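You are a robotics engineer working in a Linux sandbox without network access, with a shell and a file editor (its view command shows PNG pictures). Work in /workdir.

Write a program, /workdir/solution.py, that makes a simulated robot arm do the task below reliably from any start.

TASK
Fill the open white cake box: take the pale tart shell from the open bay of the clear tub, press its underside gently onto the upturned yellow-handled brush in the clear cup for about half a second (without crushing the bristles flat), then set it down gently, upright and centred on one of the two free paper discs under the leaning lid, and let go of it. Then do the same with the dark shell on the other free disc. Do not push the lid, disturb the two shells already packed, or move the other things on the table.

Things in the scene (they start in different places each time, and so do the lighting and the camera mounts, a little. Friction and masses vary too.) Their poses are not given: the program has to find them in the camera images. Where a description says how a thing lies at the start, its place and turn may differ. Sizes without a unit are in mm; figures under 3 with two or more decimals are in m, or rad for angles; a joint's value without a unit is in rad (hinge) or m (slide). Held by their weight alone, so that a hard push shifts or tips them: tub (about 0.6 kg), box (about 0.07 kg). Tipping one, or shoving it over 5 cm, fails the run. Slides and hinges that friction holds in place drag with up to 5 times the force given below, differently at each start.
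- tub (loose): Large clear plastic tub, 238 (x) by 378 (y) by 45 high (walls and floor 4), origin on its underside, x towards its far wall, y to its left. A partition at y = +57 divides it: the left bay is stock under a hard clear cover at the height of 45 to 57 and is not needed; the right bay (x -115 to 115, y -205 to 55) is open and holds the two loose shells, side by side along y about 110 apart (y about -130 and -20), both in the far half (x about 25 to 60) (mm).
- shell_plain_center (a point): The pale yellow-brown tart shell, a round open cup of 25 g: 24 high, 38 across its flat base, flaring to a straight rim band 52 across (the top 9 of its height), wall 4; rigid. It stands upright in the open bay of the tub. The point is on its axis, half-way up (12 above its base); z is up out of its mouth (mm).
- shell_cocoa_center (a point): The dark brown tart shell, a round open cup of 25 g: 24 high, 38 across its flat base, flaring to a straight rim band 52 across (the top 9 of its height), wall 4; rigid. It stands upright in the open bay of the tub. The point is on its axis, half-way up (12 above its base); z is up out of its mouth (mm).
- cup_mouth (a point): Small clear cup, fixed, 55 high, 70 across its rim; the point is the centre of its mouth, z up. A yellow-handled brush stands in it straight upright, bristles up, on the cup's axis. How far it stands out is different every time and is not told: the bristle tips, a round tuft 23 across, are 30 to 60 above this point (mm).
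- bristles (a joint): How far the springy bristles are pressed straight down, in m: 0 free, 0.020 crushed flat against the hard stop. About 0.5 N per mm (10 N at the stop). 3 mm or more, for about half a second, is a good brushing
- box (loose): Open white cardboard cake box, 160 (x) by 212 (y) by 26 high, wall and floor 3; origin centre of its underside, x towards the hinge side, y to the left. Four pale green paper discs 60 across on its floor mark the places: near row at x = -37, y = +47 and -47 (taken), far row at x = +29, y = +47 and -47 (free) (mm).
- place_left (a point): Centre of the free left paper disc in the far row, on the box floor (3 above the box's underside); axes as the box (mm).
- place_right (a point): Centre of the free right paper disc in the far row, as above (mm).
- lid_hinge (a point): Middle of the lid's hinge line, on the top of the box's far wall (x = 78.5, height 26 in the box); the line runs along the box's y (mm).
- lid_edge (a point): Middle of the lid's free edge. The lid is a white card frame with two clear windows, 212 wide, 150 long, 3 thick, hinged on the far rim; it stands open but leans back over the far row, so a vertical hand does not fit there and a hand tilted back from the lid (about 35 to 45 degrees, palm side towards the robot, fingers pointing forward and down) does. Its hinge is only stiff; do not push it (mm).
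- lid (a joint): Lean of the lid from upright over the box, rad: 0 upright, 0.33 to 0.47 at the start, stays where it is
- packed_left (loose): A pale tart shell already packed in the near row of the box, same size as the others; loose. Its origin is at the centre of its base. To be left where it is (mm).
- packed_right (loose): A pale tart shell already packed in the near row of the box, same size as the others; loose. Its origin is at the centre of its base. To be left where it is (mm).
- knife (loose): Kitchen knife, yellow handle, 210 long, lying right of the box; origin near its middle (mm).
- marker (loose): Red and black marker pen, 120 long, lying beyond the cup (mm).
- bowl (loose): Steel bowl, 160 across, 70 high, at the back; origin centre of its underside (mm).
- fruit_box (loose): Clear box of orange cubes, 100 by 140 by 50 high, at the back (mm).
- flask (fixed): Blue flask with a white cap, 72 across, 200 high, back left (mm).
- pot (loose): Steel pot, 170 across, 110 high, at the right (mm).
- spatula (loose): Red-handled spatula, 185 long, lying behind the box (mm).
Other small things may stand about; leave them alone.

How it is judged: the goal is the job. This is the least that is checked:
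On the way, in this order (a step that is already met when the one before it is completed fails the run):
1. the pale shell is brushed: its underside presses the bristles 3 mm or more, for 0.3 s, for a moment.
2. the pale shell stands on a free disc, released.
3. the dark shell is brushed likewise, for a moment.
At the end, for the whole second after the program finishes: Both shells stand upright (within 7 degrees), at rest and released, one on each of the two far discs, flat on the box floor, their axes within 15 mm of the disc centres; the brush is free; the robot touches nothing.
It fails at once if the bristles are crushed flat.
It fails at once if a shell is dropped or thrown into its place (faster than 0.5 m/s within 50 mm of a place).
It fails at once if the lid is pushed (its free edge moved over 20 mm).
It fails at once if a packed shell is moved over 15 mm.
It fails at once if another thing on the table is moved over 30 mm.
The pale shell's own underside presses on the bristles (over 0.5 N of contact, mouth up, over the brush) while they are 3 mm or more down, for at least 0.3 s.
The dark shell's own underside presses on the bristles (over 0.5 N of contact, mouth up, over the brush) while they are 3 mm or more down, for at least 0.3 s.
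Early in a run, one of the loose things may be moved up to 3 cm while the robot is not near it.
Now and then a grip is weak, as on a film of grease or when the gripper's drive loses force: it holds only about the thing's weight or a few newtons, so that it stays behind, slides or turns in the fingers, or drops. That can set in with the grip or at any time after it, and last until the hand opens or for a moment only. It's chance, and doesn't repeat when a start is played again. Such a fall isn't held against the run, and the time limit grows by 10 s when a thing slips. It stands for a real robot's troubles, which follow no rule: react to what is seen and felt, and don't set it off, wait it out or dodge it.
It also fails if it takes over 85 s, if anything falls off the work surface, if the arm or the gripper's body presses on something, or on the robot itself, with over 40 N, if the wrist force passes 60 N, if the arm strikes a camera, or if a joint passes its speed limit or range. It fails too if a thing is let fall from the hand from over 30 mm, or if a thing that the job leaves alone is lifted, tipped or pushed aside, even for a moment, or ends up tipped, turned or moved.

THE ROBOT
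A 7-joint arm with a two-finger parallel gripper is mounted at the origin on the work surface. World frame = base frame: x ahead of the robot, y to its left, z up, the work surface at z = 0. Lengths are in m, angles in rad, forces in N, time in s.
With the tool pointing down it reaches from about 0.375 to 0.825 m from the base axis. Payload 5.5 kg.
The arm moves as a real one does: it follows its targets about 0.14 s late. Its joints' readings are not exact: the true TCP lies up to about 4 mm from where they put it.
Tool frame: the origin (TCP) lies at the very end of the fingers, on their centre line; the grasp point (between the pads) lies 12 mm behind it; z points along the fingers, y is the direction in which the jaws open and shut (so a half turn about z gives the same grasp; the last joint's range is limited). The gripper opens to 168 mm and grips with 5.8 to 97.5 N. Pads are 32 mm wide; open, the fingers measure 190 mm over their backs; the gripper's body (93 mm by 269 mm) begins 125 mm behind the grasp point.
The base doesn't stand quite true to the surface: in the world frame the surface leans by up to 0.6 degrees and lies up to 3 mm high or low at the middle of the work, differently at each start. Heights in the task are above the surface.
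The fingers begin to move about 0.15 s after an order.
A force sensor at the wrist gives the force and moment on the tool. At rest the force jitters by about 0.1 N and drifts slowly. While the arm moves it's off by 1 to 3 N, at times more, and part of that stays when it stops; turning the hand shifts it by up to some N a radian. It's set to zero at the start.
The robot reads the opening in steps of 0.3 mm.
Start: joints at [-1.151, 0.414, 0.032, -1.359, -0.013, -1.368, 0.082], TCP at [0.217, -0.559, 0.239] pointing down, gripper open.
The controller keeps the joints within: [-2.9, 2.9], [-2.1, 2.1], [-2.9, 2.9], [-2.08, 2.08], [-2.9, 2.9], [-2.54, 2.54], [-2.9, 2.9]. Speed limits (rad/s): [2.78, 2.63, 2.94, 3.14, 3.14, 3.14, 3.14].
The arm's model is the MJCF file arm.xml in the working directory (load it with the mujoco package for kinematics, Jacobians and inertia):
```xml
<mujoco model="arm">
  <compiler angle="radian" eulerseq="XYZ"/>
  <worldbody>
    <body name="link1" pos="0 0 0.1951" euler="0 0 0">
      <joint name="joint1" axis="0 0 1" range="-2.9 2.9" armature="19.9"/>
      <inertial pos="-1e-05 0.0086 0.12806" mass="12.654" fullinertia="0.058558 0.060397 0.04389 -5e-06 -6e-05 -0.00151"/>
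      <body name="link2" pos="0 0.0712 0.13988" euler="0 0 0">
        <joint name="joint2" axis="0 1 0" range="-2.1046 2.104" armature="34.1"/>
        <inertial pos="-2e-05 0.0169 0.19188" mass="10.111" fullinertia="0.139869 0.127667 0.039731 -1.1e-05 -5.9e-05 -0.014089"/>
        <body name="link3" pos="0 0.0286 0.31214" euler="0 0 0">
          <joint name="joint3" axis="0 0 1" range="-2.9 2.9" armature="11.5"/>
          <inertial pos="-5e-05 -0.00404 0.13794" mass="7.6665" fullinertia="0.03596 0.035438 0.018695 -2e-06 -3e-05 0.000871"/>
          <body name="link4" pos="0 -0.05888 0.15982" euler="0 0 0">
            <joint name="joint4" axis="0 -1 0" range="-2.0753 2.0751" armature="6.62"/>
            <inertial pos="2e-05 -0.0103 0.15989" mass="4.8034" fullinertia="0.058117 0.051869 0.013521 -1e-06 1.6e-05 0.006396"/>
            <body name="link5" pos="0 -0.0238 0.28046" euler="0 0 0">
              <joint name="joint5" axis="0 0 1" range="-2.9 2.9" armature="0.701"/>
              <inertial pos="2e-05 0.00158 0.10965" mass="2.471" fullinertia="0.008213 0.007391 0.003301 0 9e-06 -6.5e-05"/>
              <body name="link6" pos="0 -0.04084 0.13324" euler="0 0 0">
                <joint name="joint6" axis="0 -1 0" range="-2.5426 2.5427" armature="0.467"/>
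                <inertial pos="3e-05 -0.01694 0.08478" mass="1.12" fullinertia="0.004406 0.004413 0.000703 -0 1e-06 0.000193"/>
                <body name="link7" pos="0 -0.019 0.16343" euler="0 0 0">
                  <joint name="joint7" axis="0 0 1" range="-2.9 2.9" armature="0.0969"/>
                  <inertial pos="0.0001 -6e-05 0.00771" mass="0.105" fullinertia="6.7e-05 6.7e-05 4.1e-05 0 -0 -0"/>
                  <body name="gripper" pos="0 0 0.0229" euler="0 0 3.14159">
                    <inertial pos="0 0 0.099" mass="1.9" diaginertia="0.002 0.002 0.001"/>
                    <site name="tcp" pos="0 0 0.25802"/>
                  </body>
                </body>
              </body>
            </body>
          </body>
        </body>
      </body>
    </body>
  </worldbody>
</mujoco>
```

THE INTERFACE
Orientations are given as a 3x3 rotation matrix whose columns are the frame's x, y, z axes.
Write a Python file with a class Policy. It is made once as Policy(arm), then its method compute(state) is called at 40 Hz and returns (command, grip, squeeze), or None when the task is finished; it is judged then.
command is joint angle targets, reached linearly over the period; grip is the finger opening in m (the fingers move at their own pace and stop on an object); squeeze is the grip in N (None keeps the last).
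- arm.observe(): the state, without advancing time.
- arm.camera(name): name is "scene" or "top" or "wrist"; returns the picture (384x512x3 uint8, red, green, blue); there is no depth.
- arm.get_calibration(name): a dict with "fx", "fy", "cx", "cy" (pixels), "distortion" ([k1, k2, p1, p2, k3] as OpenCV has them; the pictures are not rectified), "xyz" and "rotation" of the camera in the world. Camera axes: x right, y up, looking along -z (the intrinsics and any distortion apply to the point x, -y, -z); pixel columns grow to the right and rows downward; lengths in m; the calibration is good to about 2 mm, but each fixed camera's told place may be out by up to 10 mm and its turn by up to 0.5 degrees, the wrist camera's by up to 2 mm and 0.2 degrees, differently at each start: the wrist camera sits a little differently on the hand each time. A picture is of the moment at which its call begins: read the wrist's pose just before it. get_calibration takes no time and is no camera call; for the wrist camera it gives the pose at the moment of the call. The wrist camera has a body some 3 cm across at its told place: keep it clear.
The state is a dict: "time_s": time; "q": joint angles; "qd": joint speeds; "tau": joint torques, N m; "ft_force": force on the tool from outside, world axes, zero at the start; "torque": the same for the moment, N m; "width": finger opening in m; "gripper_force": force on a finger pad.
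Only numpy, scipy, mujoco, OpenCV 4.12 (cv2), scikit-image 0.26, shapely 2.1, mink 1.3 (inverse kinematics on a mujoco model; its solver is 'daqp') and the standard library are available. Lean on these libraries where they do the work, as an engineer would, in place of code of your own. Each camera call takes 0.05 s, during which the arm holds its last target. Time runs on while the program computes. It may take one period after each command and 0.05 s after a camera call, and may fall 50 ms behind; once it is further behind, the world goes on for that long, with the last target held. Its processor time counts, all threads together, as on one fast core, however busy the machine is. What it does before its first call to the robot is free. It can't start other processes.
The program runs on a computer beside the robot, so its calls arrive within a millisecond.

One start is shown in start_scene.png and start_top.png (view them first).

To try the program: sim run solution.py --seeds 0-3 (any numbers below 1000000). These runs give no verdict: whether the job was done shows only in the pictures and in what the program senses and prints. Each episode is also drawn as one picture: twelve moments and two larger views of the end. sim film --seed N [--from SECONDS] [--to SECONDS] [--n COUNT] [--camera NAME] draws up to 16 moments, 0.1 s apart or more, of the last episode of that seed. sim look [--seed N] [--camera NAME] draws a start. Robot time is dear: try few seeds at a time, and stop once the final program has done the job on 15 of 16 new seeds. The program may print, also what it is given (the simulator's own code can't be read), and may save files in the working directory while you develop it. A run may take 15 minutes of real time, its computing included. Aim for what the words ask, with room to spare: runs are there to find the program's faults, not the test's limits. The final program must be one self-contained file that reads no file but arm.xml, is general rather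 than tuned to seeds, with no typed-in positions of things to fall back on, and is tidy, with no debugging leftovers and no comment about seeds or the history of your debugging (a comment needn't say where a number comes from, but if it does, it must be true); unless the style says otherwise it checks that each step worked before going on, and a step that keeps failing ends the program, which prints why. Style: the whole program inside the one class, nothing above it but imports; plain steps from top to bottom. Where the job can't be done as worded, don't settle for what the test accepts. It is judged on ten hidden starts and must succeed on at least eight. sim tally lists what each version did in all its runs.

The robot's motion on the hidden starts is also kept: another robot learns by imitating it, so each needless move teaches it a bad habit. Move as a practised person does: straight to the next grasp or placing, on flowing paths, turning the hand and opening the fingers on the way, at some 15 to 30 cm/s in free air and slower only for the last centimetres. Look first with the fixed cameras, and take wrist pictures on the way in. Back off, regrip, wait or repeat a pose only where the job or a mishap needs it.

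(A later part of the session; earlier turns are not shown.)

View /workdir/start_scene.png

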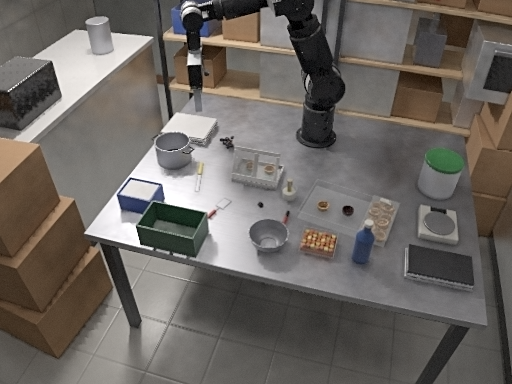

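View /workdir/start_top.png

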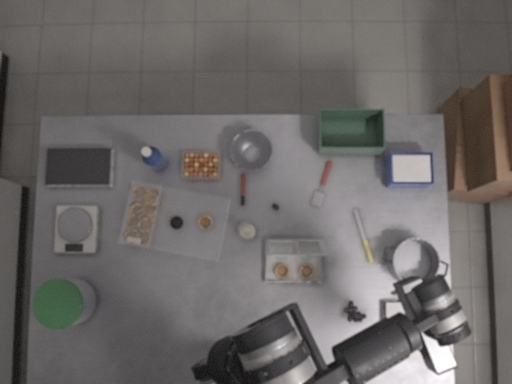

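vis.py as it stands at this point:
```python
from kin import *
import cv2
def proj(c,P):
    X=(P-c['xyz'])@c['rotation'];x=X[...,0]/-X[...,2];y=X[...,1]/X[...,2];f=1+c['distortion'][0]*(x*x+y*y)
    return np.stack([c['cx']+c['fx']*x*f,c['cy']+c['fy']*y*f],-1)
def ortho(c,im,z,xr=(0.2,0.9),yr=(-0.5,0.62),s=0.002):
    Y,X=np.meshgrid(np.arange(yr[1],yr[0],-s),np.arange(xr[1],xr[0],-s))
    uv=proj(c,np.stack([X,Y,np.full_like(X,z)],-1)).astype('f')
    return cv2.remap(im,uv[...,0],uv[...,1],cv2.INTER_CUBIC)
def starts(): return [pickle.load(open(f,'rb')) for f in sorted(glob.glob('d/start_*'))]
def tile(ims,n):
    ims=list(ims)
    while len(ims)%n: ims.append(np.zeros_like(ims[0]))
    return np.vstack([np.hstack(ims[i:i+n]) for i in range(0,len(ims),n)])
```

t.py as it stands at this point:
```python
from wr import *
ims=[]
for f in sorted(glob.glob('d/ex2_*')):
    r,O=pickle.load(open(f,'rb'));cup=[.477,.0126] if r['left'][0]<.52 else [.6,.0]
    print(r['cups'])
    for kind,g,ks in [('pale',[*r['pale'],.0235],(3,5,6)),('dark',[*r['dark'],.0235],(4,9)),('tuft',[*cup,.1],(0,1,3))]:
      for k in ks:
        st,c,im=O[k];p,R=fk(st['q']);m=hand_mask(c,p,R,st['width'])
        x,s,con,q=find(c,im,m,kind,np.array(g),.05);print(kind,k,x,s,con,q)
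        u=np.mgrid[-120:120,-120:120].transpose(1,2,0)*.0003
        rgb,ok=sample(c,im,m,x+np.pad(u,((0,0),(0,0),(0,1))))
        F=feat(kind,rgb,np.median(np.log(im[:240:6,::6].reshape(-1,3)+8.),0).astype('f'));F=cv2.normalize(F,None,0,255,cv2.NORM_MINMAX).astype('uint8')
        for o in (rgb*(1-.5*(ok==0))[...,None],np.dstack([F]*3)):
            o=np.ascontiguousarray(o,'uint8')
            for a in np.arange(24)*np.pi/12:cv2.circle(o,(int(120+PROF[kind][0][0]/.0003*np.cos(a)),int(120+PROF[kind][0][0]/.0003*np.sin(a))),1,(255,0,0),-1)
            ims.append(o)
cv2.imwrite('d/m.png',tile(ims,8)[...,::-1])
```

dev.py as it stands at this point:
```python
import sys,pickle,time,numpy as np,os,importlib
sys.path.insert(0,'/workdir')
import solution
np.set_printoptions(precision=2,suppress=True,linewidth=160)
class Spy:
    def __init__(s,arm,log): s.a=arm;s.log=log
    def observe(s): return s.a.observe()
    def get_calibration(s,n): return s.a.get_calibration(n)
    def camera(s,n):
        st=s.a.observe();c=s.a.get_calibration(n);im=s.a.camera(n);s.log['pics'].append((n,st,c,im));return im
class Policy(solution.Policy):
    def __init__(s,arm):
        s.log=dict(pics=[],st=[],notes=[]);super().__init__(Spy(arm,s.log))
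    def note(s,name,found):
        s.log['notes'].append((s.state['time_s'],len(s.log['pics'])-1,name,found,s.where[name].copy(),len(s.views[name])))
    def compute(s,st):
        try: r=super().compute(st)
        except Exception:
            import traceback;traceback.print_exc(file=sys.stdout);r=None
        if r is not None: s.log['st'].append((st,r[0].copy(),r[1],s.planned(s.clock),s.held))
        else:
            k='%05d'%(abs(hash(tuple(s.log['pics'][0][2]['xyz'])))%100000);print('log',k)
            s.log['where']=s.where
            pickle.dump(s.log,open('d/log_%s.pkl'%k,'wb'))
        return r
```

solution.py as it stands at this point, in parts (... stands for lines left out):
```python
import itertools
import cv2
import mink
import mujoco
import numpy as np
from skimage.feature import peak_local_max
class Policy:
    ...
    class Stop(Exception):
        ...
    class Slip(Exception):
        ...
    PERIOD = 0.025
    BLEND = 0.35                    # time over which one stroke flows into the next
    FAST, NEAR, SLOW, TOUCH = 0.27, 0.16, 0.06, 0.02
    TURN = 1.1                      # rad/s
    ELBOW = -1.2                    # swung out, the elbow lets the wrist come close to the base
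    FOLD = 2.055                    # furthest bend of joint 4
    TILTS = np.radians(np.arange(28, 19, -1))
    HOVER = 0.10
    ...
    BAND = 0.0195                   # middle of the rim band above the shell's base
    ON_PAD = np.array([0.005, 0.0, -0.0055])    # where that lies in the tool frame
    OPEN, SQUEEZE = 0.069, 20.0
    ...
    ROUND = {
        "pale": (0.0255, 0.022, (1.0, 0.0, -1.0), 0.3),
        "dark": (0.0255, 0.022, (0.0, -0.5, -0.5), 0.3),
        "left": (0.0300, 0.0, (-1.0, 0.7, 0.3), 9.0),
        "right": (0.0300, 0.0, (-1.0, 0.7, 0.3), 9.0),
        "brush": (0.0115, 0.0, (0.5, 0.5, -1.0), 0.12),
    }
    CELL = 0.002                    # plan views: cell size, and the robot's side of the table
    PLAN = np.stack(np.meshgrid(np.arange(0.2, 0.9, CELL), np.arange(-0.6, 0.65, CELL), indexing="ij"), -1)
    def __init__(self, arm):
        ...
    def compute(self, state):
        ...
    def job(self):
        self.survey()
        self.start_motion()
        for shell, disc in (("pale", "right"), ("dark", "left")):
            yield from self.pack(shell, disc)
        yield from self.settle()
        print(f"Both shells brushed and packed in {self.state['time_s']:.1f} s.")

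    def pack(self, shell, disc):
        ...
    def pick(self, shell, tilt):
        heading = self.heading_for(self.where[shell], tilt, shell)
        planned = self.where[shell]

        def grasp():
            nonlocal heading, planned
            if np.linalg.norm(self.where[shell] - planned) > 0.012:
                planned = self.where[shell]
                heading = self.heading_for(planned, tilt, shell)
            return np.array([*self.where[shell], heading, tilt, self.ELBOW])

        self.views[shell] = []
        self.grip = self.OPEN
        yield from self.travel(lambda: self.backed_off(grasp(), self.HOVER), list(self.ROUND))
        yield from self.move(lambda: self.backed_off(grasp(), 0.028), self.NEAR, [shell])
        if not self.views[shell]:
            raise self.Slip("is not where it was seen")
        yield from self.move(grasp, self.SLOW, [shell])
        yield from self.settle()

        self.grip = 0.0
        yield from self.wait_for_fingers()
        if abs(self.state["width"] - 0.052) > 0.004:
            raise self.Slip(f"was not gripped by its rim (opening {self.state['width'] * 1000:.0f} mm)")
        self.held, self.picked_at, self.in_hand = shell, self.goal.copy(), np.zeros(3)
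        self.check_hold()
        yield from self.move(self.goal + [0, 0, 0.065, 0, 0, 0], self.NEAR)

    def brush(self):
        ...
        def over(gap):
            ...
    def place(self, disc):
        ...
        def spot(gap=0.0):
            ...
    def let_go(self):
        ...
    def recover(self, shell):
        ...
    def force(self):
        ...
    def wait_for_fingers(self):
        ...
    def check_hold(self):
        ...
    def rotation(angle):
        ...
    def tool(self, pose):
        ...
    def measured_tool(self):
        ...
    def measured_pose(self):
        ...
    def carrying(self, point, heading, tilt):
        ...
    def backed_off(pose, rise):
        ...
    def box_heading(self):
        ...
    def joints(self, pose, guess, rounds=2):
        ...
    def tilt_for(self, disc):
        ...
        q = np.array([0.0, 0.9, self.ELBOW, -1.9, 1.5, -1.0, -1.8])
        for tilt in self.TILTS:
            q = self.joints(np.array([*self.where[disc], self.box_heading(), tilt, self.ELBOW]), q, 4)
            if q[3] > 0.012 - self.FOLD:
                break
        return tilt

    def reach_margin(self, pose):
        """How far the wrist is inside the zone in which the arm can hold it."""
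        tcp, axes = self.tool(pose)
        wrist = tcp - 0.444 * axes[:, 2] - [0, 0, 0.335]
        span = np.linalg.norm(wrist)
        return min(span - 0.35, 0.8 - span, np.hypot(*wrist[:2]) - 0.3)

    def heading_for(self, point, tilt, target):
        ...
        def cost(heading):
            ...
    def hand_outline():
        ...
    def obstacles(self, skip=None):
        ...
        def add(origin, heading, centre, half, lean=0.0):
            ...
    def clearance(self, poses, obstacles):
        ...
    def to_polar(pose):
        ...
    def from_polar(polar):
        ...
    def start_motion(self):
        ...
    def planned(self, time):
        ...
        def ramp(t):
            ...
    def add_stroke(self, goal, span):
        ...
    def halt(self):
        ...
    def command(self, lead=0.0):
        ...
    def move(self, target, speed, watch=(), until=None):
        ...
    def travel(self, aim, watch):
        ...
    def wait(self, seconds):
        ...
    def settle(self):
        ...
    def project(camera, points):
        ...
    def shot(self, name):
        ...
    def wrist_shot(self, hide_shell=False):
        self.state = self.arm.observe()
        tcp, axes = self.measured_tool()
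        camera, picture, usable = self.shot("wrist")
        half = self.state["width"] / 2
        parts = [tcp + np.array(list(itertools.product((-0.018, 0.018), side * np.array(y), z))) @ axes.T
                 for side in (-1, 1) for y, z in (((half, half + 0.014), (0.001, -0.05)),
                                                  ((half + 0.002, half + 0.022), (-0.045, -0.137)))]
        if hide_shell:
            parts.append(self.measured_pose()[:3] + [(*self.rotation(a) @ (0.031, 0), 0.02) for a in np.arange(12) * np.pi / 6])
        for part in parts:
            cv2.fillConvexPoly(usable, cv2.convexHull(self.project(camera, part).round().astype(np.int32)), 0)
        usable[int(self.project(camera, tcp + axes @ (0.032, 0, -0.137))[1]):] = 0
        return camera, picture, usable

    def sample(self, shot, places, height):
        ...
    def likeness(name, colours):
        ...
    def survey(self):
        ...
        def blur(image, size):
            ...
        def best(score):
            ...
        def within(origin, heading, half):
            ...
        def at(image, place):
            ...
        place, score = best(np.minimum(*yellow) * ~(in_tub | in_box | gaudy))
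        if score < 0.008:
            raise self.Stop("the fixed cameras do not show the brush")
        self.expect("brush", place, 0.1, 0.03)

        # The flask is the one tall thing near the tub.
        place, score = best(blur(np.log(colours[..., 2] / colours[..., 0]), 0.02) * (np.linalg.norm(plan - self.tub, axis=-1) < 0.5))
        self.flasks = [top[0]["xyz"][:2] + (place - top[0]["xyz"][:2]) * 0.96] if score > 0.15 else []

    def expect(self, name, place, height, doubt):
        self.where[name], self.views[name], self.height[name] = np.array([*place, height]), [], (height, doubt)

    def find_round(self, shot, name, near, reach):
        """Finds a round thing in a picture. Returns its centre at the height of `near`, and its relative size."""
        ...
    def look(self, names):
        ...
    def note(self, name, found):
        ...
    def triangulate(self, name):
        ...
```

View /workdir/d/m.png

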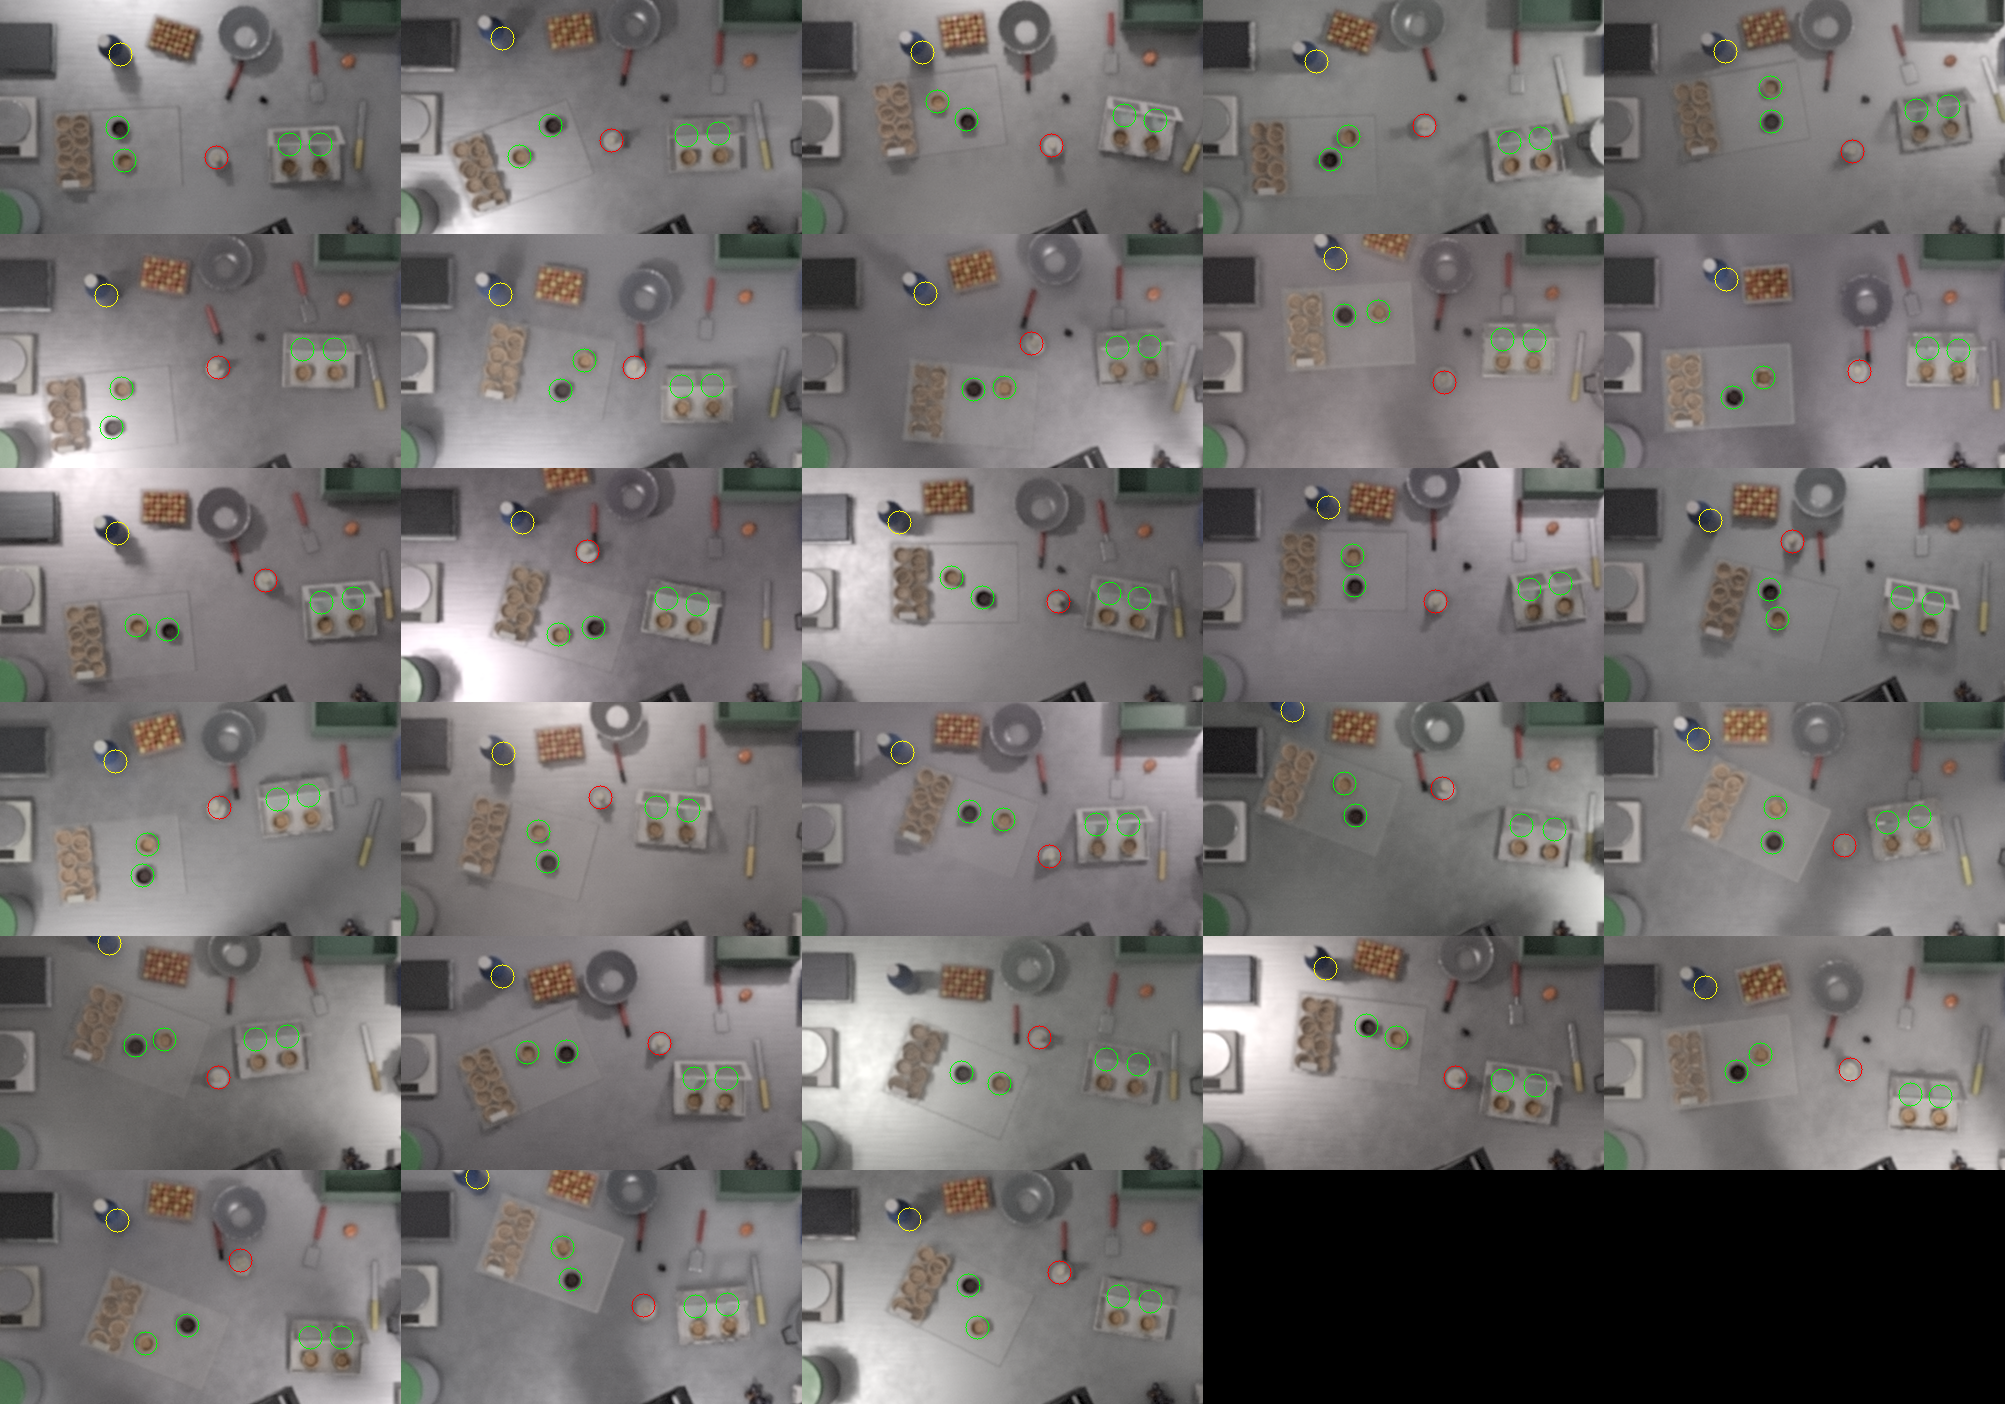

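```bash
cd /workdir; sed -i 's/if score > 0.15 else/if score > 0.08 else/' solution.py; sim run dev.py --seeds 0; cat > rep.py <<'E'
from vis import *
import sys
L=pickle.load(open('d/log_%s.pkl'%sys.argv[1],'rb'))
np.set_printoptions(precision=1)
for nm in ('pale','dark','brush','left','right'):
  for t,i,n,f,w,k in L['notes']:
    if n==nm:print('%.2f'%t,i,n,f[0]*1e3,'size %.3f n %d con %.2f'%f[1:],'->',w*1e3,k)
E
```

```text
seed 0: ran (7.97 s, 0.12 s of it while the program computed)
  peaks (forces smoothed over 0.04 s; joint_speed as a share of its limit): {'wrist_N': 3.33, 'joint_speed': 0.38}
  printed:
    travel 0.0 0.5 0.0 0.03 0.025 0.029 [ 0.41  0.25  0.1   1.21  0.49 -1.2 ]
    held not seen 4.975000000000014
    travel 5.38 0.5 0.0 0.03 0.022 0.025 [ 0.48  0.02  0.14  0.74  0.49 -1.2 ]
    Stopped at 6.7 s: the wrist camera did not see the brush
    log 87809
seed 0 drawn, picture: /workdir/pics/film_33_0.png
1 run
```

```bash
cd /workdir; python rep.py 87809; cat > pics.py <<'E'
from vis import *
import sys
L=pickle.load(open('d/log_%s.pkl'%sys.argv[1],'rb'))
a,b=(float(x) for x in sys.argv[2:4]) if len(sys.argv)>2 else (0,99)
ims=[]
for i,(n,st,c,im) in enumerate(L['pics']):
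    if n!='wrist' or not a<=st['time_s']<=b:continue
    im=im[:272].copy();cv2.putText(im,'%d t=%.2f'%(i,st['time_s']),(5,15),0,.5,(255,255,0))
    for t,j,nm,f,w,k in L['notes']:
        if j==i:
            P=f[0]+[0,0,.022*(nm in('pale','dark'))];cv2.drawMarker(im,tuple(proj(c,P).round().astype(int).tolist()),(255,0,0),0,8)
    ims.append(im)
cv2.imwrite('d/m.png',tile(ims,4)[...,::-1])
E
python pics.py 87809
```

View /workdir/d/m.png

```text
2.95 9 pale [422.7 293.4   4. ] size 0.995 n 40 con 0.41 -> [422.7 293.4   4. ] 1
3.27 10 pale [423.7 291.6   4. ] size 0.999 n 43 con 0.41 -> [424.1 289.3   8.8] 2
3.62 11 pale [425.4 288.5   8.8] size 0.993 n 46 con 0.43 -> [424.9 287.6  11.5] 3
3.98 12 pale [425.7 287.7  11.5] size 0.985 n 64 con 0.44 -> [425.3 287.5  11.8] 4
4.30 13 pale [425.7 287.4  11.8] size 0.986 n 44 con 0.46 -> [425.4 287.4  12. ] 5
2.25 7 dark [517.3 196.7   4. ] size 0.988 n 20 con 0.55 -> [517.3 196.7   4. ] 1
2.60 8 dark [518.2 197.    4. ] size 0.989 n 34 con 0.55 -> [517.9 197.3   3.4] 2
2.95 9 dark [519.4 195.6   3.4] size 0.990 n 41 con 0.52 -> [518.6 193.9   7.7] 3
3.27 10 dark [519.7 192.2   7.7] size 0.989 n 51 con 0.45 -> [518.8 191.7  10.8] 4
1.20 4 left [ 494.9 -204.     3. ] size 0.993 n 27 con 0.06 -> [ 494.9 -204.     3. ] 1
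2.25 7 left [ 495.1 -207.1    3. ] size 0.995 n 27 con 0.04 -> [ 495.1 -206.7    6.5] 2
0.88 3 right [ 500.4 -297.2    3. ] size 0.997 n 43 con 0.07 -> [ 500.4 -297.2    3. ] 1
1.20 4 right [ 499.6 -298.3    3. ] size 0.988 n 59 con 0.06 -> [ 499.  -299.2    6.1] 2
1.55 5 right [ 499.4 -300.1    6.1] size 0.980 n 44 con 0.03 -> [ 499.1 -299.9    6.9] 3
```

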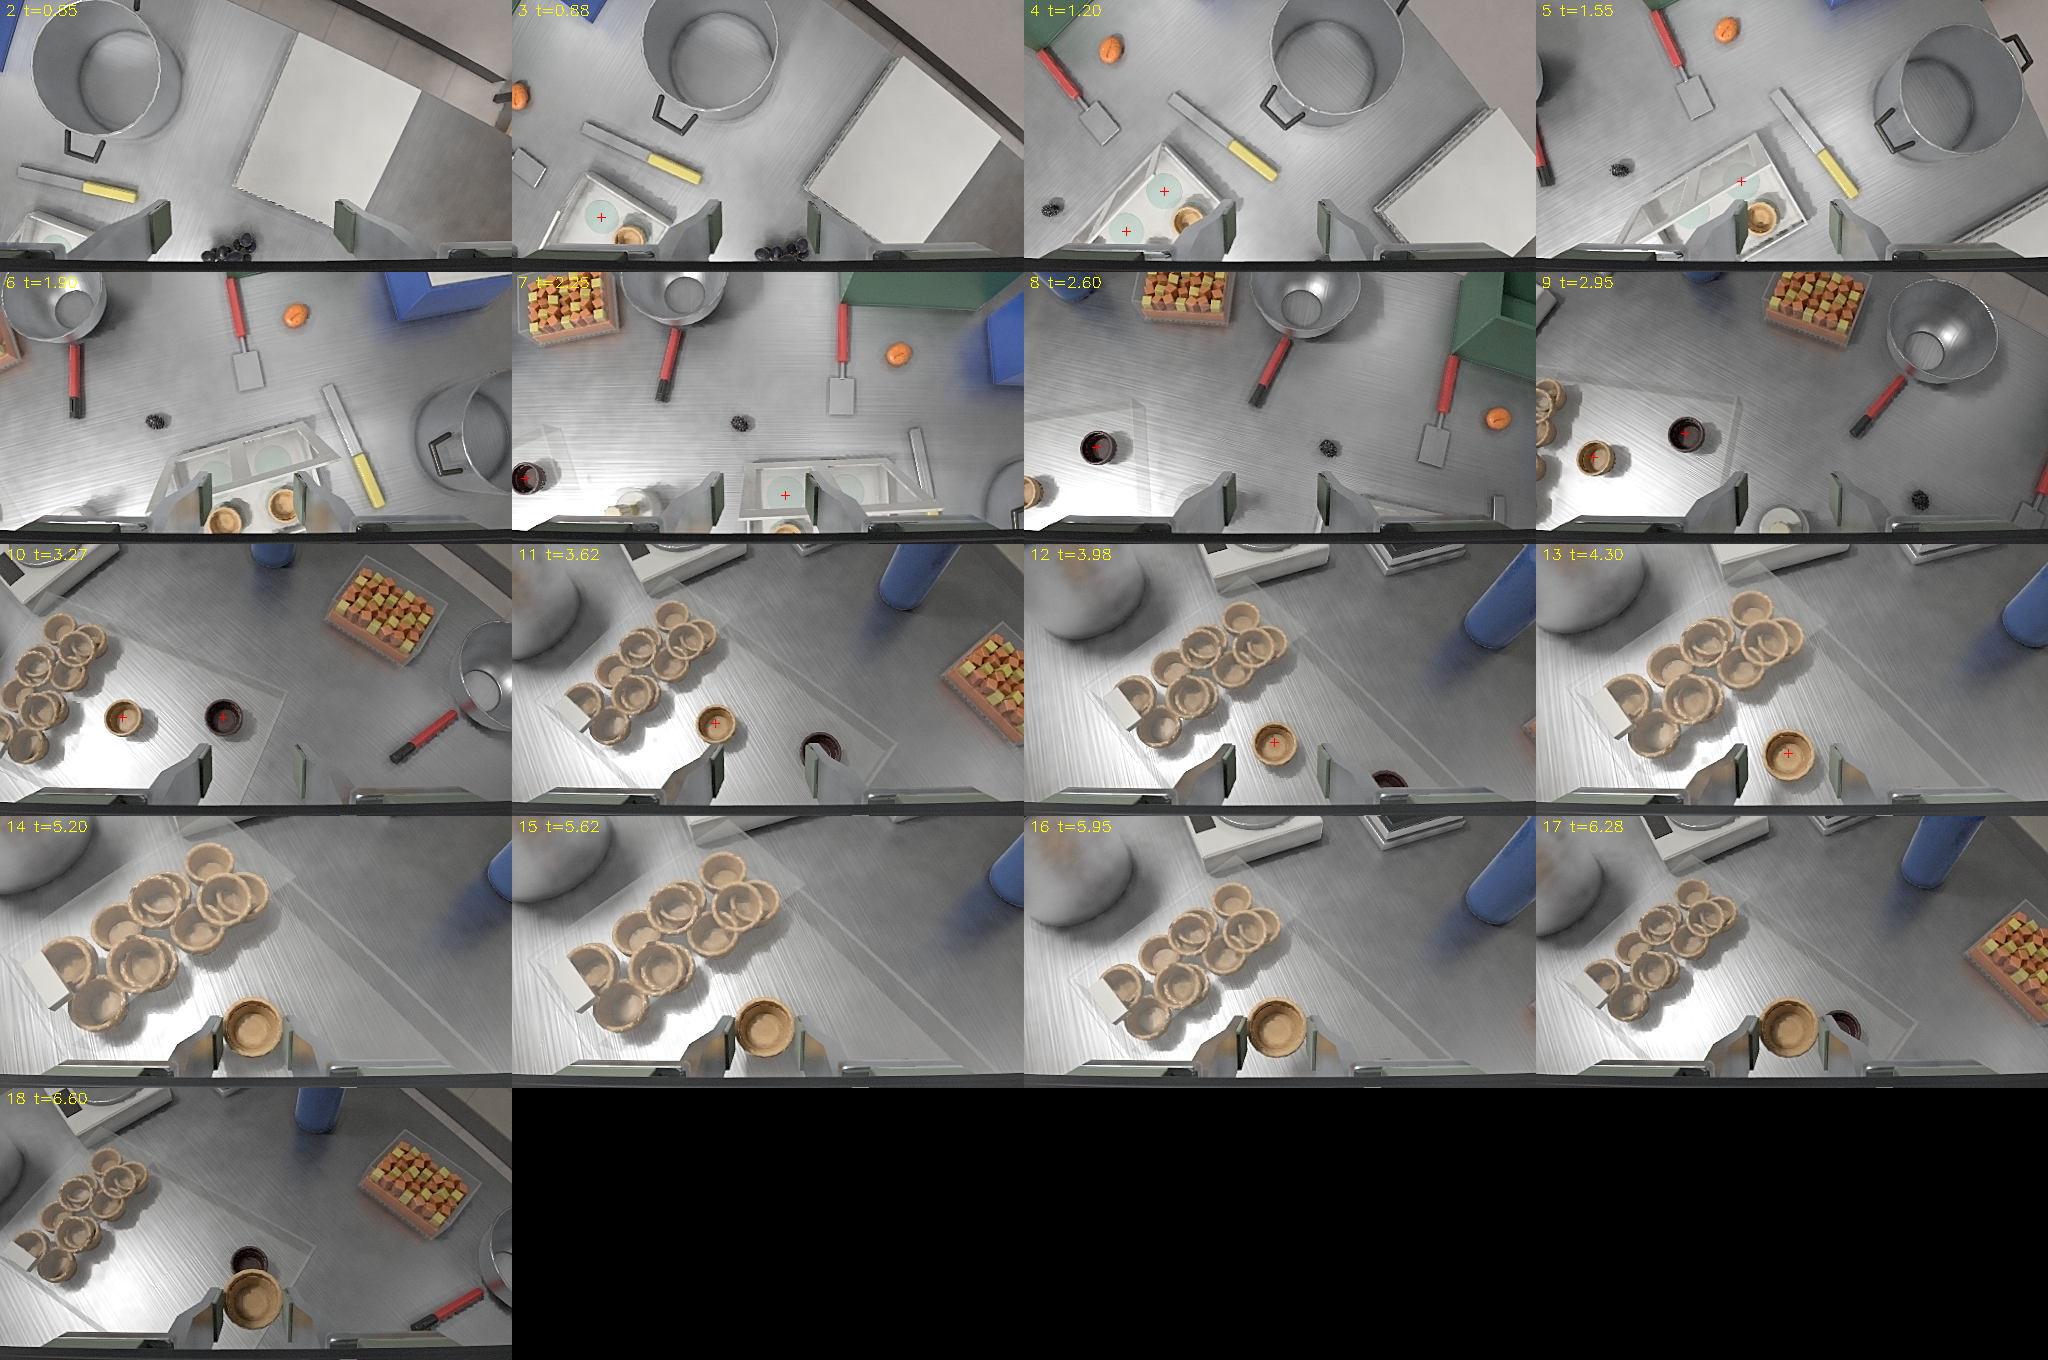

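```bash
cd /workdir; cat > replay.py <<'E'
from vis import *
import solution
class A:
    def set(s,pic): s.n,s.st,s.c,s.im=pic
    def get_calibration(s,n):return s.c
    def camera(s,n):return s.im
    def observe(s):return s.st
a=A();p=solution.Policy(a)
def load(k):return pickle.load(open('d/log_%s.pkl'%k,'rb'))
E
cat > t.py <<'E'
from replay import *
L=load('87809');a.set(L['pics'][14]);sh=p.wrist_shot();print(p.measured_pose(),a.st['width'],a.st['gripper_force'])
o=a.im*(.5+.5*sh[2][...,None]);cv2.imwrite('d/m.png',cv2.resize(o[160:270,180:330].astype('uint8'),None,fx=7,fy=7,interpolation=cv2.INTER_CUBIC)[...,::-1])
for st,q,g,pl,h in L['st'][::4]:
    p.state=st;print('%.2f'%st['time_s'],(pl[:3]*1e3).round(1),((p.measured_pose()-pl)[:3]*1e3).round(1),st['ft_force'].round(1),'%.4f %.1f'%(st['width'],st['gripper_force']),q.round(2))
E
python t.py
```

View /workdir/d/m.png

```text
[ 0.4253  0.2874  0.0119  1.2107  0.4884 -1.1998] 0.050031 20.018245938699692
0.00 [ 219.2 -563.6  224. ] [-0. -0.  0.] [0. 0. 0.] 0.1678 0.0 [-1.15  0.41  0.03 -1.36 -0.01 -1.37  0.08]
0.33 [ 222.8 -561.7  223.8] [-3.6 -1.9  0.2] [-0.   0.1  0. ] 0.1678 0.0 [-1.14  0.41  0.03 -1.36 -0.01 -1.36  0.08]
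0.42 [ 236.4 -554.2  222.9] [-16.4  -9.1   1.3] [-1.4 -0.7 -0.3] 0.1628 0.0 [-1.1   0.41  0.01 -1.38 -0.   -1.35  0.06]
0.53 [ 259.6 -540.3  221.4] [-31.8 -20.6   3. ] [-1.9 -1.8 -0.5] 0.1439 0.0 [-1.02  0.39 -0.03 -1.4   0.01 -1.32  0.03]
0.68 [ 297.6 -514.2  218.7] [-40.6 -28.7   3.4] [-2.9 -0.1 -0. ] 0.1115 0.0 [-0.92  0.38 -0.08 -1.43  0.03 -1.29 -0.01]
0.78 [ 321.7 -495.2  217. ] [-38.9 -31.    3.8] [-1.3 -0.3  0.4] 0.0896 0.0 [-0.84  0.37 -0.11 -1.45  0.04 -1.26 -0.04]
0.88 [ 355.5 -464.8  214.3] [-46.9 -42.3   4.9] [-0.3 -0.2 -0.5] 0.0723 0.0 [-0.72  0.36 -0.17 -1.49  0.07 -1.22 -0.09]
1.02 [ 376.6 -443.3  212.5] [-32.6 -33.7   4.3] [ 0.1  0.2 -0. ] 0.0690 0.0 [-0.65  0.35 -0.2  -1.51  0.08 -1.2  -0.12]
1.12 [ 396.4 -420.8  210.8] [-30.5 -35.6   4.2] [-0.8  0.1 -0.3] 0.0690 0.0 [-0.57  0.34 -0.24 -1.53  0.1  -1.17 -0.15]
1.27 [ 423.6 -385.5  208.1] [-26.7 -36.6   4. ] [ 0.1  0.5 -0.4] 0.0690 0.0 [-0.45  0.33 -0.29 -1.56  0.13 -1.14 -0.21]
1.38 [ 440.  -361.1  206.4] [-25.3 -38.5   4.3] [-1.2  0.1 -0.8] 0.0690 0.0 [-0.37  0.33 -0.33 -1.58  0.15 -1.11 -0.24]
1.48 [ 455.1 -335.9  204.6] [-23.  -39.5   4.2] [-1.1 -0.2 -0.1] 0.0690 0.0 [-0.29  0.32 -0.37 -1.6   0.16 -1.09 -0.28]
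1.62 [ 475.  -297.1  202. ] [-19.  -39.8   4.1] [0.1 1.3 0.3] 0.0690 0.0 [-0.18  0.31 -0.42 -1.63  0.2  -1.06 -0.34]
1.73 [ 486.5 -270.7  200.2] [-17.5 -41.4   4.2] [-1.1 -0.4 -0.5] 0.0690 0.0 [-0.1   0.31 -0.46 -1.65  0.22 -1.04 -0.37]
1.82 [ 496.6 -243.8  198.4] [-15.  -42.    4.2] [-1.5 -0.4 -0.2] 0.0690 0.0 [-0.02  0.31 -0.49 -1.66  0.24 -1.02 -0.42]
1.98 [ 508.7 -203.7  195.8] [-11.  -40.7   4.1] [-0.7 -0.  -0.5] 0.0690 0.0 [ 0.09  0.3  -0.55 -1.69  0.28 -0.99 -0.48]
2.08 [ 514.2 -180.4  193.8] [ -8.5 -38.1   4.4] [-1.6 -0.9 -0.5] 0.0690 0.0 [ 0.16  0.3  -0.58 -1.7   0.3  -0.98 -0.52]
2.17 [ 518.7 -157.   190.4] [ -6.1 -36.1   6.1] [-2.6 -0.4 -0.3] 0.0690 0.0 [ 0.22  0.3  -0.61 -1.72  0.33 -0.96 -0.56]
2.33 [ 524.1 -114.7  182.5] [ -3.4 -41.6  10.1] [-0.9  0.6 -0.2] 0.0690 0.0 [ 0.33  0.31 -0.66 -1.75  0.39 -0.93 -0.65]
2.42 [525.9 -84.6 176.7] [ -1.3 -46.3  12.6] [-1.8 -2.1 -0.5] 0.0690 0.0 [ 0.41  0.32 -0.7  -1.77  0.43 -0.91 -0.71]
2.52 [525.9 -54.7 170.9] [  1.4 -46.3  13.2] [-2.9 -1.6 -0.5] 0.0690 0.0 [ 0.48  0.33 -0.74 -1.79  0.48 -0.89 -0.79]
2.67 [522.8 -10.3 162.2] [  5.2 -43.5  12.7] [-1.1  0.8 -1.3] 0.0690 0.0 [ 0.59  0.35 -0.8  -1.81  0.57 -0.87 -0.9 ]
2.77 [518.7  18.9 156.5] [  7.5 -44.1  12.8] [-1.3 -1.6 -1.5] 0.0690 0.0 [ 0.66  0.36 -0.84 -1.83  0.63 -0.87 -0.99]
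2.88 [513.   47.5 150.7] [ 10.1 -42.8  12.8] [-1.8 -2.1 -0.7] 0.0690 0.0 [ 0.72  0.38 -0.88 -1.84  0.7  -0.87 -1.08]
3.02 [501.4  89.4 142. ] [ 13.7 -39.9  12.6] [-2.4 -0.1  0.3] 0.0690 0.0 [ 0.81  0.42 -0.94 -1.87  0.81 -0.88 -1.23]
3.12 [491.3 116.5 136.3] [ 18.4 -41.7  13. ] [-1.1 -2.7 -0.7] 0.0690 0.0 [ 0.86  0.45 -0.98 -1.88  0.89 -0.89 -1.34]
3.23 [479.3 142.9 130.5] [ 21.7 -40.3  13.1] [-2.1 -3.  -0.4] 0.0690 0.0 [ 0.92  0.48 -1.02 -1.89  0.97 -0.92 -1.44]
3.38 [458.4 180.4 122.1] [ 24.6 -37.   12.2] [-3.2 -0.9 -1.5] 0.0690 0.0 [ 0.98  0.54 -1.08 -1.92  1.08 -0.97 -1.6 ]
3.48 [443.  203.4 117.2] [ 26.9 -35.5  11.5] [-1.8 -2.1 -1.2] 0.0690 0.0 [ 1.02  0.58 -1.12 -1.93  1.16 -1.02 -1.71]
3.58 [427.1 224.4 112.7] [ 27.5 -32.1  10.6] [-1.8 -2.8 -1.1] 0.0690 0.0 [ 1.06  0.63 -1.16 -1.94  1.22 -1.08 -1.81]
3.73 [412.4 247.3 100.6] [ 18.2 -22.5  15.1] [-4.  -1.  -0.8] 0.0690 0.0 [ 1.08  0.71 -1.19 -1.96  1.32 -1.15 -1.92]
3.83 [412.2 256.1  88. ] [  7.8 -15.5  21. ] [-2.5 -2.3  0.3] 0.0690 0.0 [ 1.08  0.77 -1.2  -1.96  1.37 -1.18 -1.97]
3.92 [415.  262.8  74.5] [  0.7 -10.6  23.7] [-3.1 -2.3 -0.6] 0.0690 0.0 [ 1.08  0.82 -1.2  -1.96  1.43 -1.19 -2.  ]
4.08 [419.2 272.7  54.5] [-2.5 -7.1 22.8] [-1.6 -2.2 -1.3] 0.0690 0.0 [ 1.07  0.89 -1.2  -1.96  1.5  -1.22 -2.03]
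4.17 [421.4 277.9  43.5] [-2.4 -5.8 21. ] [-1.9 -3.3 -0.7] 0.0690 0.0 [ 1.07  0.93 -1.2  -1.96  1.54 -1.23 -2.05]
4.28 [422.8 281.1  35.6] [-1.3 -3.1 16.2] [-1.6 -2.7 -0.9] 0.0690 0.0 [ 1.07  0.96 -1.2  -1.96  1.57 -1.24 -2.06]
4.42 [423.8 283.5  26.9] [-0.6 -0.5 10.3] [-2.1 -3.  -1.5] 0.0690 0.0 [ 1.07  0.99 -1.2  -1.97  1.6  -1.25 -2.08]
4.53 [424.4 285.   21.1] [-0.8  0.1 10.1] [-1.9 -2.4 -1. ] 0.0690 0.0 [ 1.06  1.01 -1.2  -1.97  1.61 -1.26 -2.09]
4.62 [425.  286.3  16. ] [-0.5 -0.3  9.8] [-1.8 -3.2 -0.8] 0.0690 0.0 [ 1.06  1.02 -1.2  -1.97  1.63 -1.27 -2.09]
4.72 [425.3 287.1  13. ] [-0.2 -0.6  6.9] [-1.8 -2.9 -1. ] 0.0690 0.0 [ 1.06  1.03 -1.2  -1.97  1.64 -1.27 -2.1 ]
4.83 [425.4 287.4  12.1] [-0.2 -0.8  2.6] [-1.9 -2.9 -1.6] 0.0690 0.0 [ 1.06  1.04 -1.2  -1.97  1.64 -1.27 -2.1 ]
4.92 [425.4 287.4  12. ] [-0.2 -0.7 -0.1] [-1.9 -3.  -1.3] 0.0690 0.0 [ 1.06  1.04 -1.2  -1.97  1.64 -1.27 -2.1 ]
5.03 [425.4 287.4  12. ] [-0.1 -0.2 -0.3] [-2.1 -2.9 -1. ] 0.0690 0.0 [ 1.06  1.04 -1.2  -1.97  1.64 -1.27 -2.1 ]
5.12 [425.4 287.4  12. ] [-0.1 -0.  -0.2] [-2.2 -3.  -0.9] 0.0602 0.0 [ 1.06  1.04 -1.2  -1.97  1.64 -1.27 -2.1 ]
5.28 [425.4 287.4  13.2] [ 0.  -0.1 -1.2] [-2.  -3.1 -1. ] 0.0500 20.0 [ 1.06  1.03 -1.2  -1.97  1.64 -1.27 -2.1 ]
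5.38 [425.4 287.4  19.5] [ 0.1 -0.2 -7.5] [-2.2 -3.  -1.6] 0.0500 20.0 [ 1.07  1.01 -1.2  -1.96  1.62 -1.26 -2.08]
5.47 [425.4 287.4  32.2] [ -1.7  -1.2 -18.1] [-2.4 -2.2 -2.1] 0.0500 20.0 [ 1.08  0.97 -1.2  -1.96  1.58 -1.24 -2.05]
5.58 [425.4 287.4  48. ] [ -2.4  -4.2 -26.1] [-2.3 -3.7 -2.3] 0.0500 20.0 [ 1.09  0.92 -1.2  -1.95  1.53 -1.22 -2.01]
5.72 [427.9 282.5  71.3] [ -4.2   2.5 -25.1] [-1.5 -3.6  0.4] 0.0500 20.0 [ 1.1   0.85 -1.2  -1.93  1.46 -1.19 -1.95]
5.83 [434.5 268.7  84.6] [ -9.8  15.9 -22.2] [-2.3 -2.3 -0.9] 0.0500 20.0 [ 1.08  0.81 -1.2  -1.92  1.41 -1.18 -1.92]
5.92 [443.8 247.2  96. ] [-15.9  30.8 -18.6] [-2.1 -0.9  0.2] 0.0500 20.0 [ 1.03  0.77 -1.2  -1.91  1.36 -1.17 -1.89]
6.08 [456.5 211.9 112.3] [-16.8  39.9 -16.3] [-1.8 -0.9 -0.4] 0.0500 20.0 [ 0.99  0.72 -1.2  -1.91  1.31 -1.16 -1.85]
6.17 [463.5 188.1 123.1] [-15.2  40.  -17.1] [-2.5 -2.9 -0.3] 0.0500 20.0 [ 0.95  0.69 -1.2  -1.9   1.27 -1.15 -1.83]
6.28 [471.7 152.1 135.5] [-15.3  51.5 -18.9] [-2.6 -2.9 -1. ] 0.0500 20.0 [ 0.89  0.65 -1.2  -1.89  1.23 -1.15 -1.8 ]
6.42 [475.8 126.5 138.6] [-9.5 42.  -6.8] [-2.5 -1.9 -0.9] 0.0500 20.0 [ 0.84  0.64 -1.2  -1.89  1.21 -1.15 -1.8 ]
6.53 [478.6  99.5 139.1] [-7.5 45.2 -1.5] [-2.6 -2.9 -0.4] 0.0500 20.0 [ 0.78  0.63 -1.2  -1.9   1.21 -1.15 -1.81]
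```

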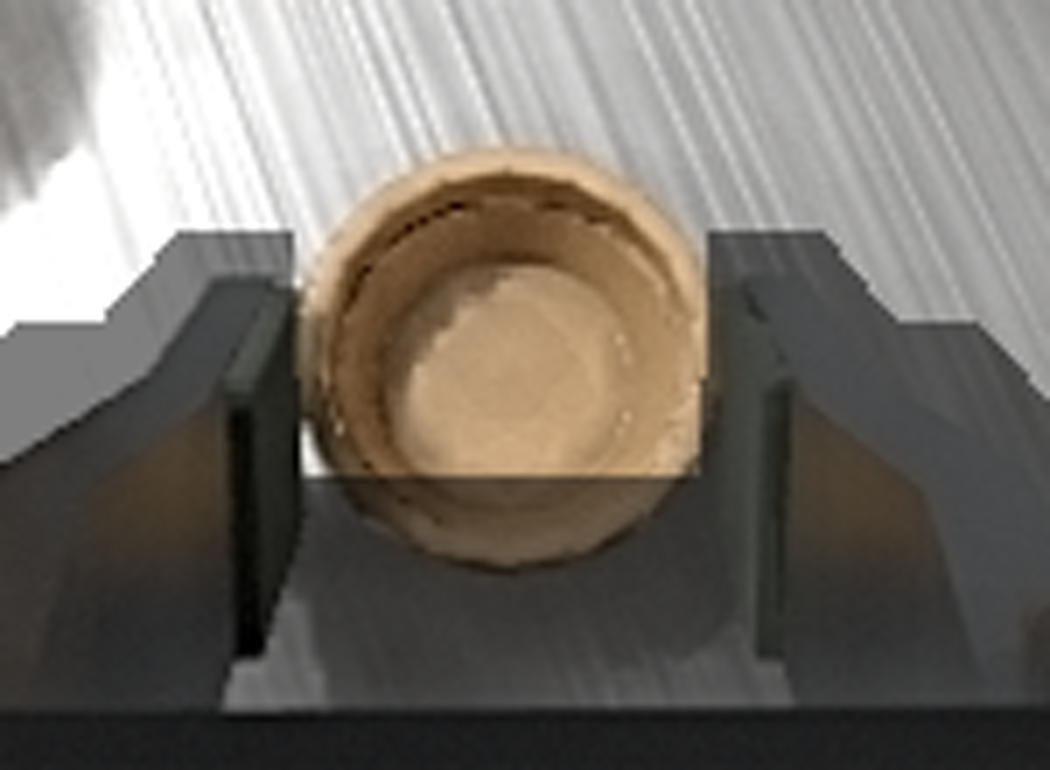

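```bash
cd /workdir; python - <<'E'
s=open('solution.py').read()
s=s.replace('''        parts = [tcp + np.array(list(itertools.product((-0.018, 0.018), side * np.array(y), z))) @ axes.T
                 for side in (-1, 1) for y, z in (((half, half + 0.014), (0.001, -0.05)),
                                                  ((half + 0.002, half + 0.022), (-0.045, -0.137)))]
''','''        finger = (((-0.017, 0.017), (half, half + 0.014), (0.001, -0.05)),
                  ((-0.017, 0.017), (half + 0.002, half + 0.021), (-0.045, -0.137)),
                  ((-0.027, 0.027), (half + 0.005, 0.135), (-0.137, -0.152)))
        parts = [tcp + np.array(list(itertools.product(*part))) * [1, side, 1] @ axes.T
                 for side in (-1, 1) for part in finger]
''')
s=s.replace("axes @ (0.032, 0, -0.137)","axes @ (0.028, 0, -0.152)")
s=s.replace('''        for shell, disc in (("pale"''','''        yield from self.move(self.past_the_brush(), self.FAST, list(self.ROUND))
        for shell, disc in (("pale"''')
s=s.replace('''    def reach_margin(''','''    def past_the_brush(self):
        """The point on the way to the tub, above the lid, from which the wrist camera sees the brush."""
        shell, tilt = self.where["pale"], self.tilt_for("right")
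        first = np.array([*shell, self.heading_for(shell, tilt, "pale"), tilt, self.ELBOW])
        start, end, brush = self.to_polar(self.goal), self.to_polar(first), self.to_polar(self.where["brush"])
        share = np.clip((brush[1] - 0.1 - start[1]) / (end[1] - start[1]), 0.3, 0.85)
        via = start + share * (end - start)
        straight = np.linalg.norm((self.goal + share * (first - self.goal))[:2])
        via[0], via[2] = min(max(straight, 0.42), brush[0] - 0.03), 0.205
        while via[4] > 0 and self.reach_margin(self.from_polar(via)) < 0:
            via[4] -= 0.02
        return self.from_polar(via)

    def reach_margin(''')
s=s.replace('abs(self.state["width"] - 0.052) > 0.004','abs(self.state["width"] - 0.051) > 0.004')
open('solution.py','w').write(s)
E
sim run dev.py --seeds 0 | tee o.txt; k=$(grep -o 'log [0-9]*' o.txt | cut -c5-); python rep.py $k; python pics.py $k
```

```text
seed 0: ran (12.88 s, 0.23 s of it while the program computed)
  peaks (forces smoothed over 0.04 s; joint_speed as a share of its limit): {'wrist_N': 33.35, 'joint_speed': 0.64}
  printed:
    travel 1.95 0.5 0.0 0.0 0.025 0.056 [ 0.41  0.25  0.1   1.21  0.49 -1.2 ]
    held 4.825000000000014 [ 0.08 -0.97] (np.float64(0.9649062415360187), 40, np.float32(0.44797558))
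    travel 5.23 0.5 0.0 0.0 0.025 0.031 [ 0.47  0.01  0.14  0.72  0.49 -1.2 ]
    held 6.30000000000003 [ 0.12 -0.96] (np.float64(0.9666362921160668), 41, np.float32(0.4795838))
    push 3.478746216636356
    travel 8.1 0.75 -0.08 0.1 0.021 0.018 [ 0.45 -0.3   0.11  0.04  0.49 -1.2 ]
    held 9.525000000000066 [-0.07 -0.63] (np.float64(0.9654851991981522), 32, np.float32(0.38393578))
    touched True 0.00024999999999993344
    Stopped at 11.6 s: the hand has run into something
    log 87809
seed 0 drawn, picture: /workdir/pics/film_34_0.png
1 run
2.63 8 pale [423.3 295.6   4. ] size 1.002 n 40 con 0.44 -> [423.3 295.6   4. ] 1
2.96 9 pale [424.2 293.7   4. ] size 1.003 n 42 con 0.43 -> [423.8 291.7   8.2] 2
3.31 10 pale [425.2 289.4   8.2] size 0.993 n 47 con 0.44 -> [424.3 287.4  13.8] 3
3.66 11 pale [425.3 287.   13.8] size 0.979 n 56 con 0.44 -> [424.7 287.   14.5] 4
4.01 12 pale [425.5 287.   14.5] size 0.974 n 64 con 0.44 -> [424.9 287.1  14.3] 5
4.33 13 pale [425.6 287.   14.3] size 0.970 n 64 con 0.44 -> [425.1 287.1  14.2] 6
2.31 7 dark [518.7 197.8   4. ] size 0.994 n 35 con 0.52 -> [518.7 197.8   4. ] 1
2.63 8 dark [519.6 196.6   4. ] size 0.996 n 39 con 0.48 -> [518.5 195.1   7.4] 2
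2.96 9 dark [519.7 193.6   7.4] size 0.980 n 44 con 0.44 -> [518.2 192.7  11. ] 3
3.31 10 dark [518.8 191.8  11. ] size 0.975 n 43 con 0.42 -> [518.1 191.8  12.6] 4
1.98 6 brush [473.6  13.4 100. ] size 0.996 n 36 con 0.09 -> [473.6  13.4 100. ] 1
2.31 7 brush [473.7  13.  100. ] size 1.004 n 39 con 0.09 -> [473.5  12.4 101.8] 2
2.63 8 brush [474.2  12.7 101.8] size 0.996 n 46 con 0.08 -> [473.9  12.7 101.5] 3
1.31 4 left [ 495.6 -204.1    3. ] size 0.995 n 64 con 0.06 -> [ 495.6 -204.1    3. ] 1
1.66 5 left [ 495.6 -205.3    3. ] size 0.997 n 53 con 0.04 -> [ 495.3 -205.6    5.3] 2
1.98 6 left [ 495.2 -206.3    5.3] size 0.987 n 54 con 0.04 -> [ 495.1 -206.1    6.6] 3
2.31 7 left [ 495.6 -206.5    6.6] size 0.988 n 45 con 0.04 -> [ 495.3 -206.3    7. ] 4
2.63 8 left [ 495.8 -205.9    7. ] size 0.981 n 41 con 0.06 -> [ 495.6 -206.2    6.5] 5
10.08 26 left [ 492.8 -209.1    6.5] size 0.988 n 31 con 0.07 -> [ 495.2 -207.1    1.6] 5
0.98 3 right [ 500.4 -297.5    3. ] size 0.993 n 58 con 0.07 -> [ 500.4 -297.5    3. ] 1
1.31 4 right [ 499.8 -298.5    3. ] size 0.993 n 60 con 0.07 -> [ 499.3 -299.     5.6] 2
1.66 5 right [ 499.7 -299.5    5.6] size 0.989 n 53 con 0.05 -> [ 499.5 -299.4    6. ] 3
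1.98 6 right [ 499.8 -299.6    6. ] size 0.983 n 48 con 0.04 -> [ 499.6 -299.5    6.2] 4
9.43 23 right [ 498.8 -301.5    6.2] size 0.980 n 47 con 0.07 -> [ 498.9 -300.1    8. ] 5
9.76 24 right [ 496.8 -301.1    8. ] size 0.987 n 32 con 0.07 -> [ 498.4 -300.4    7.5] 6
```

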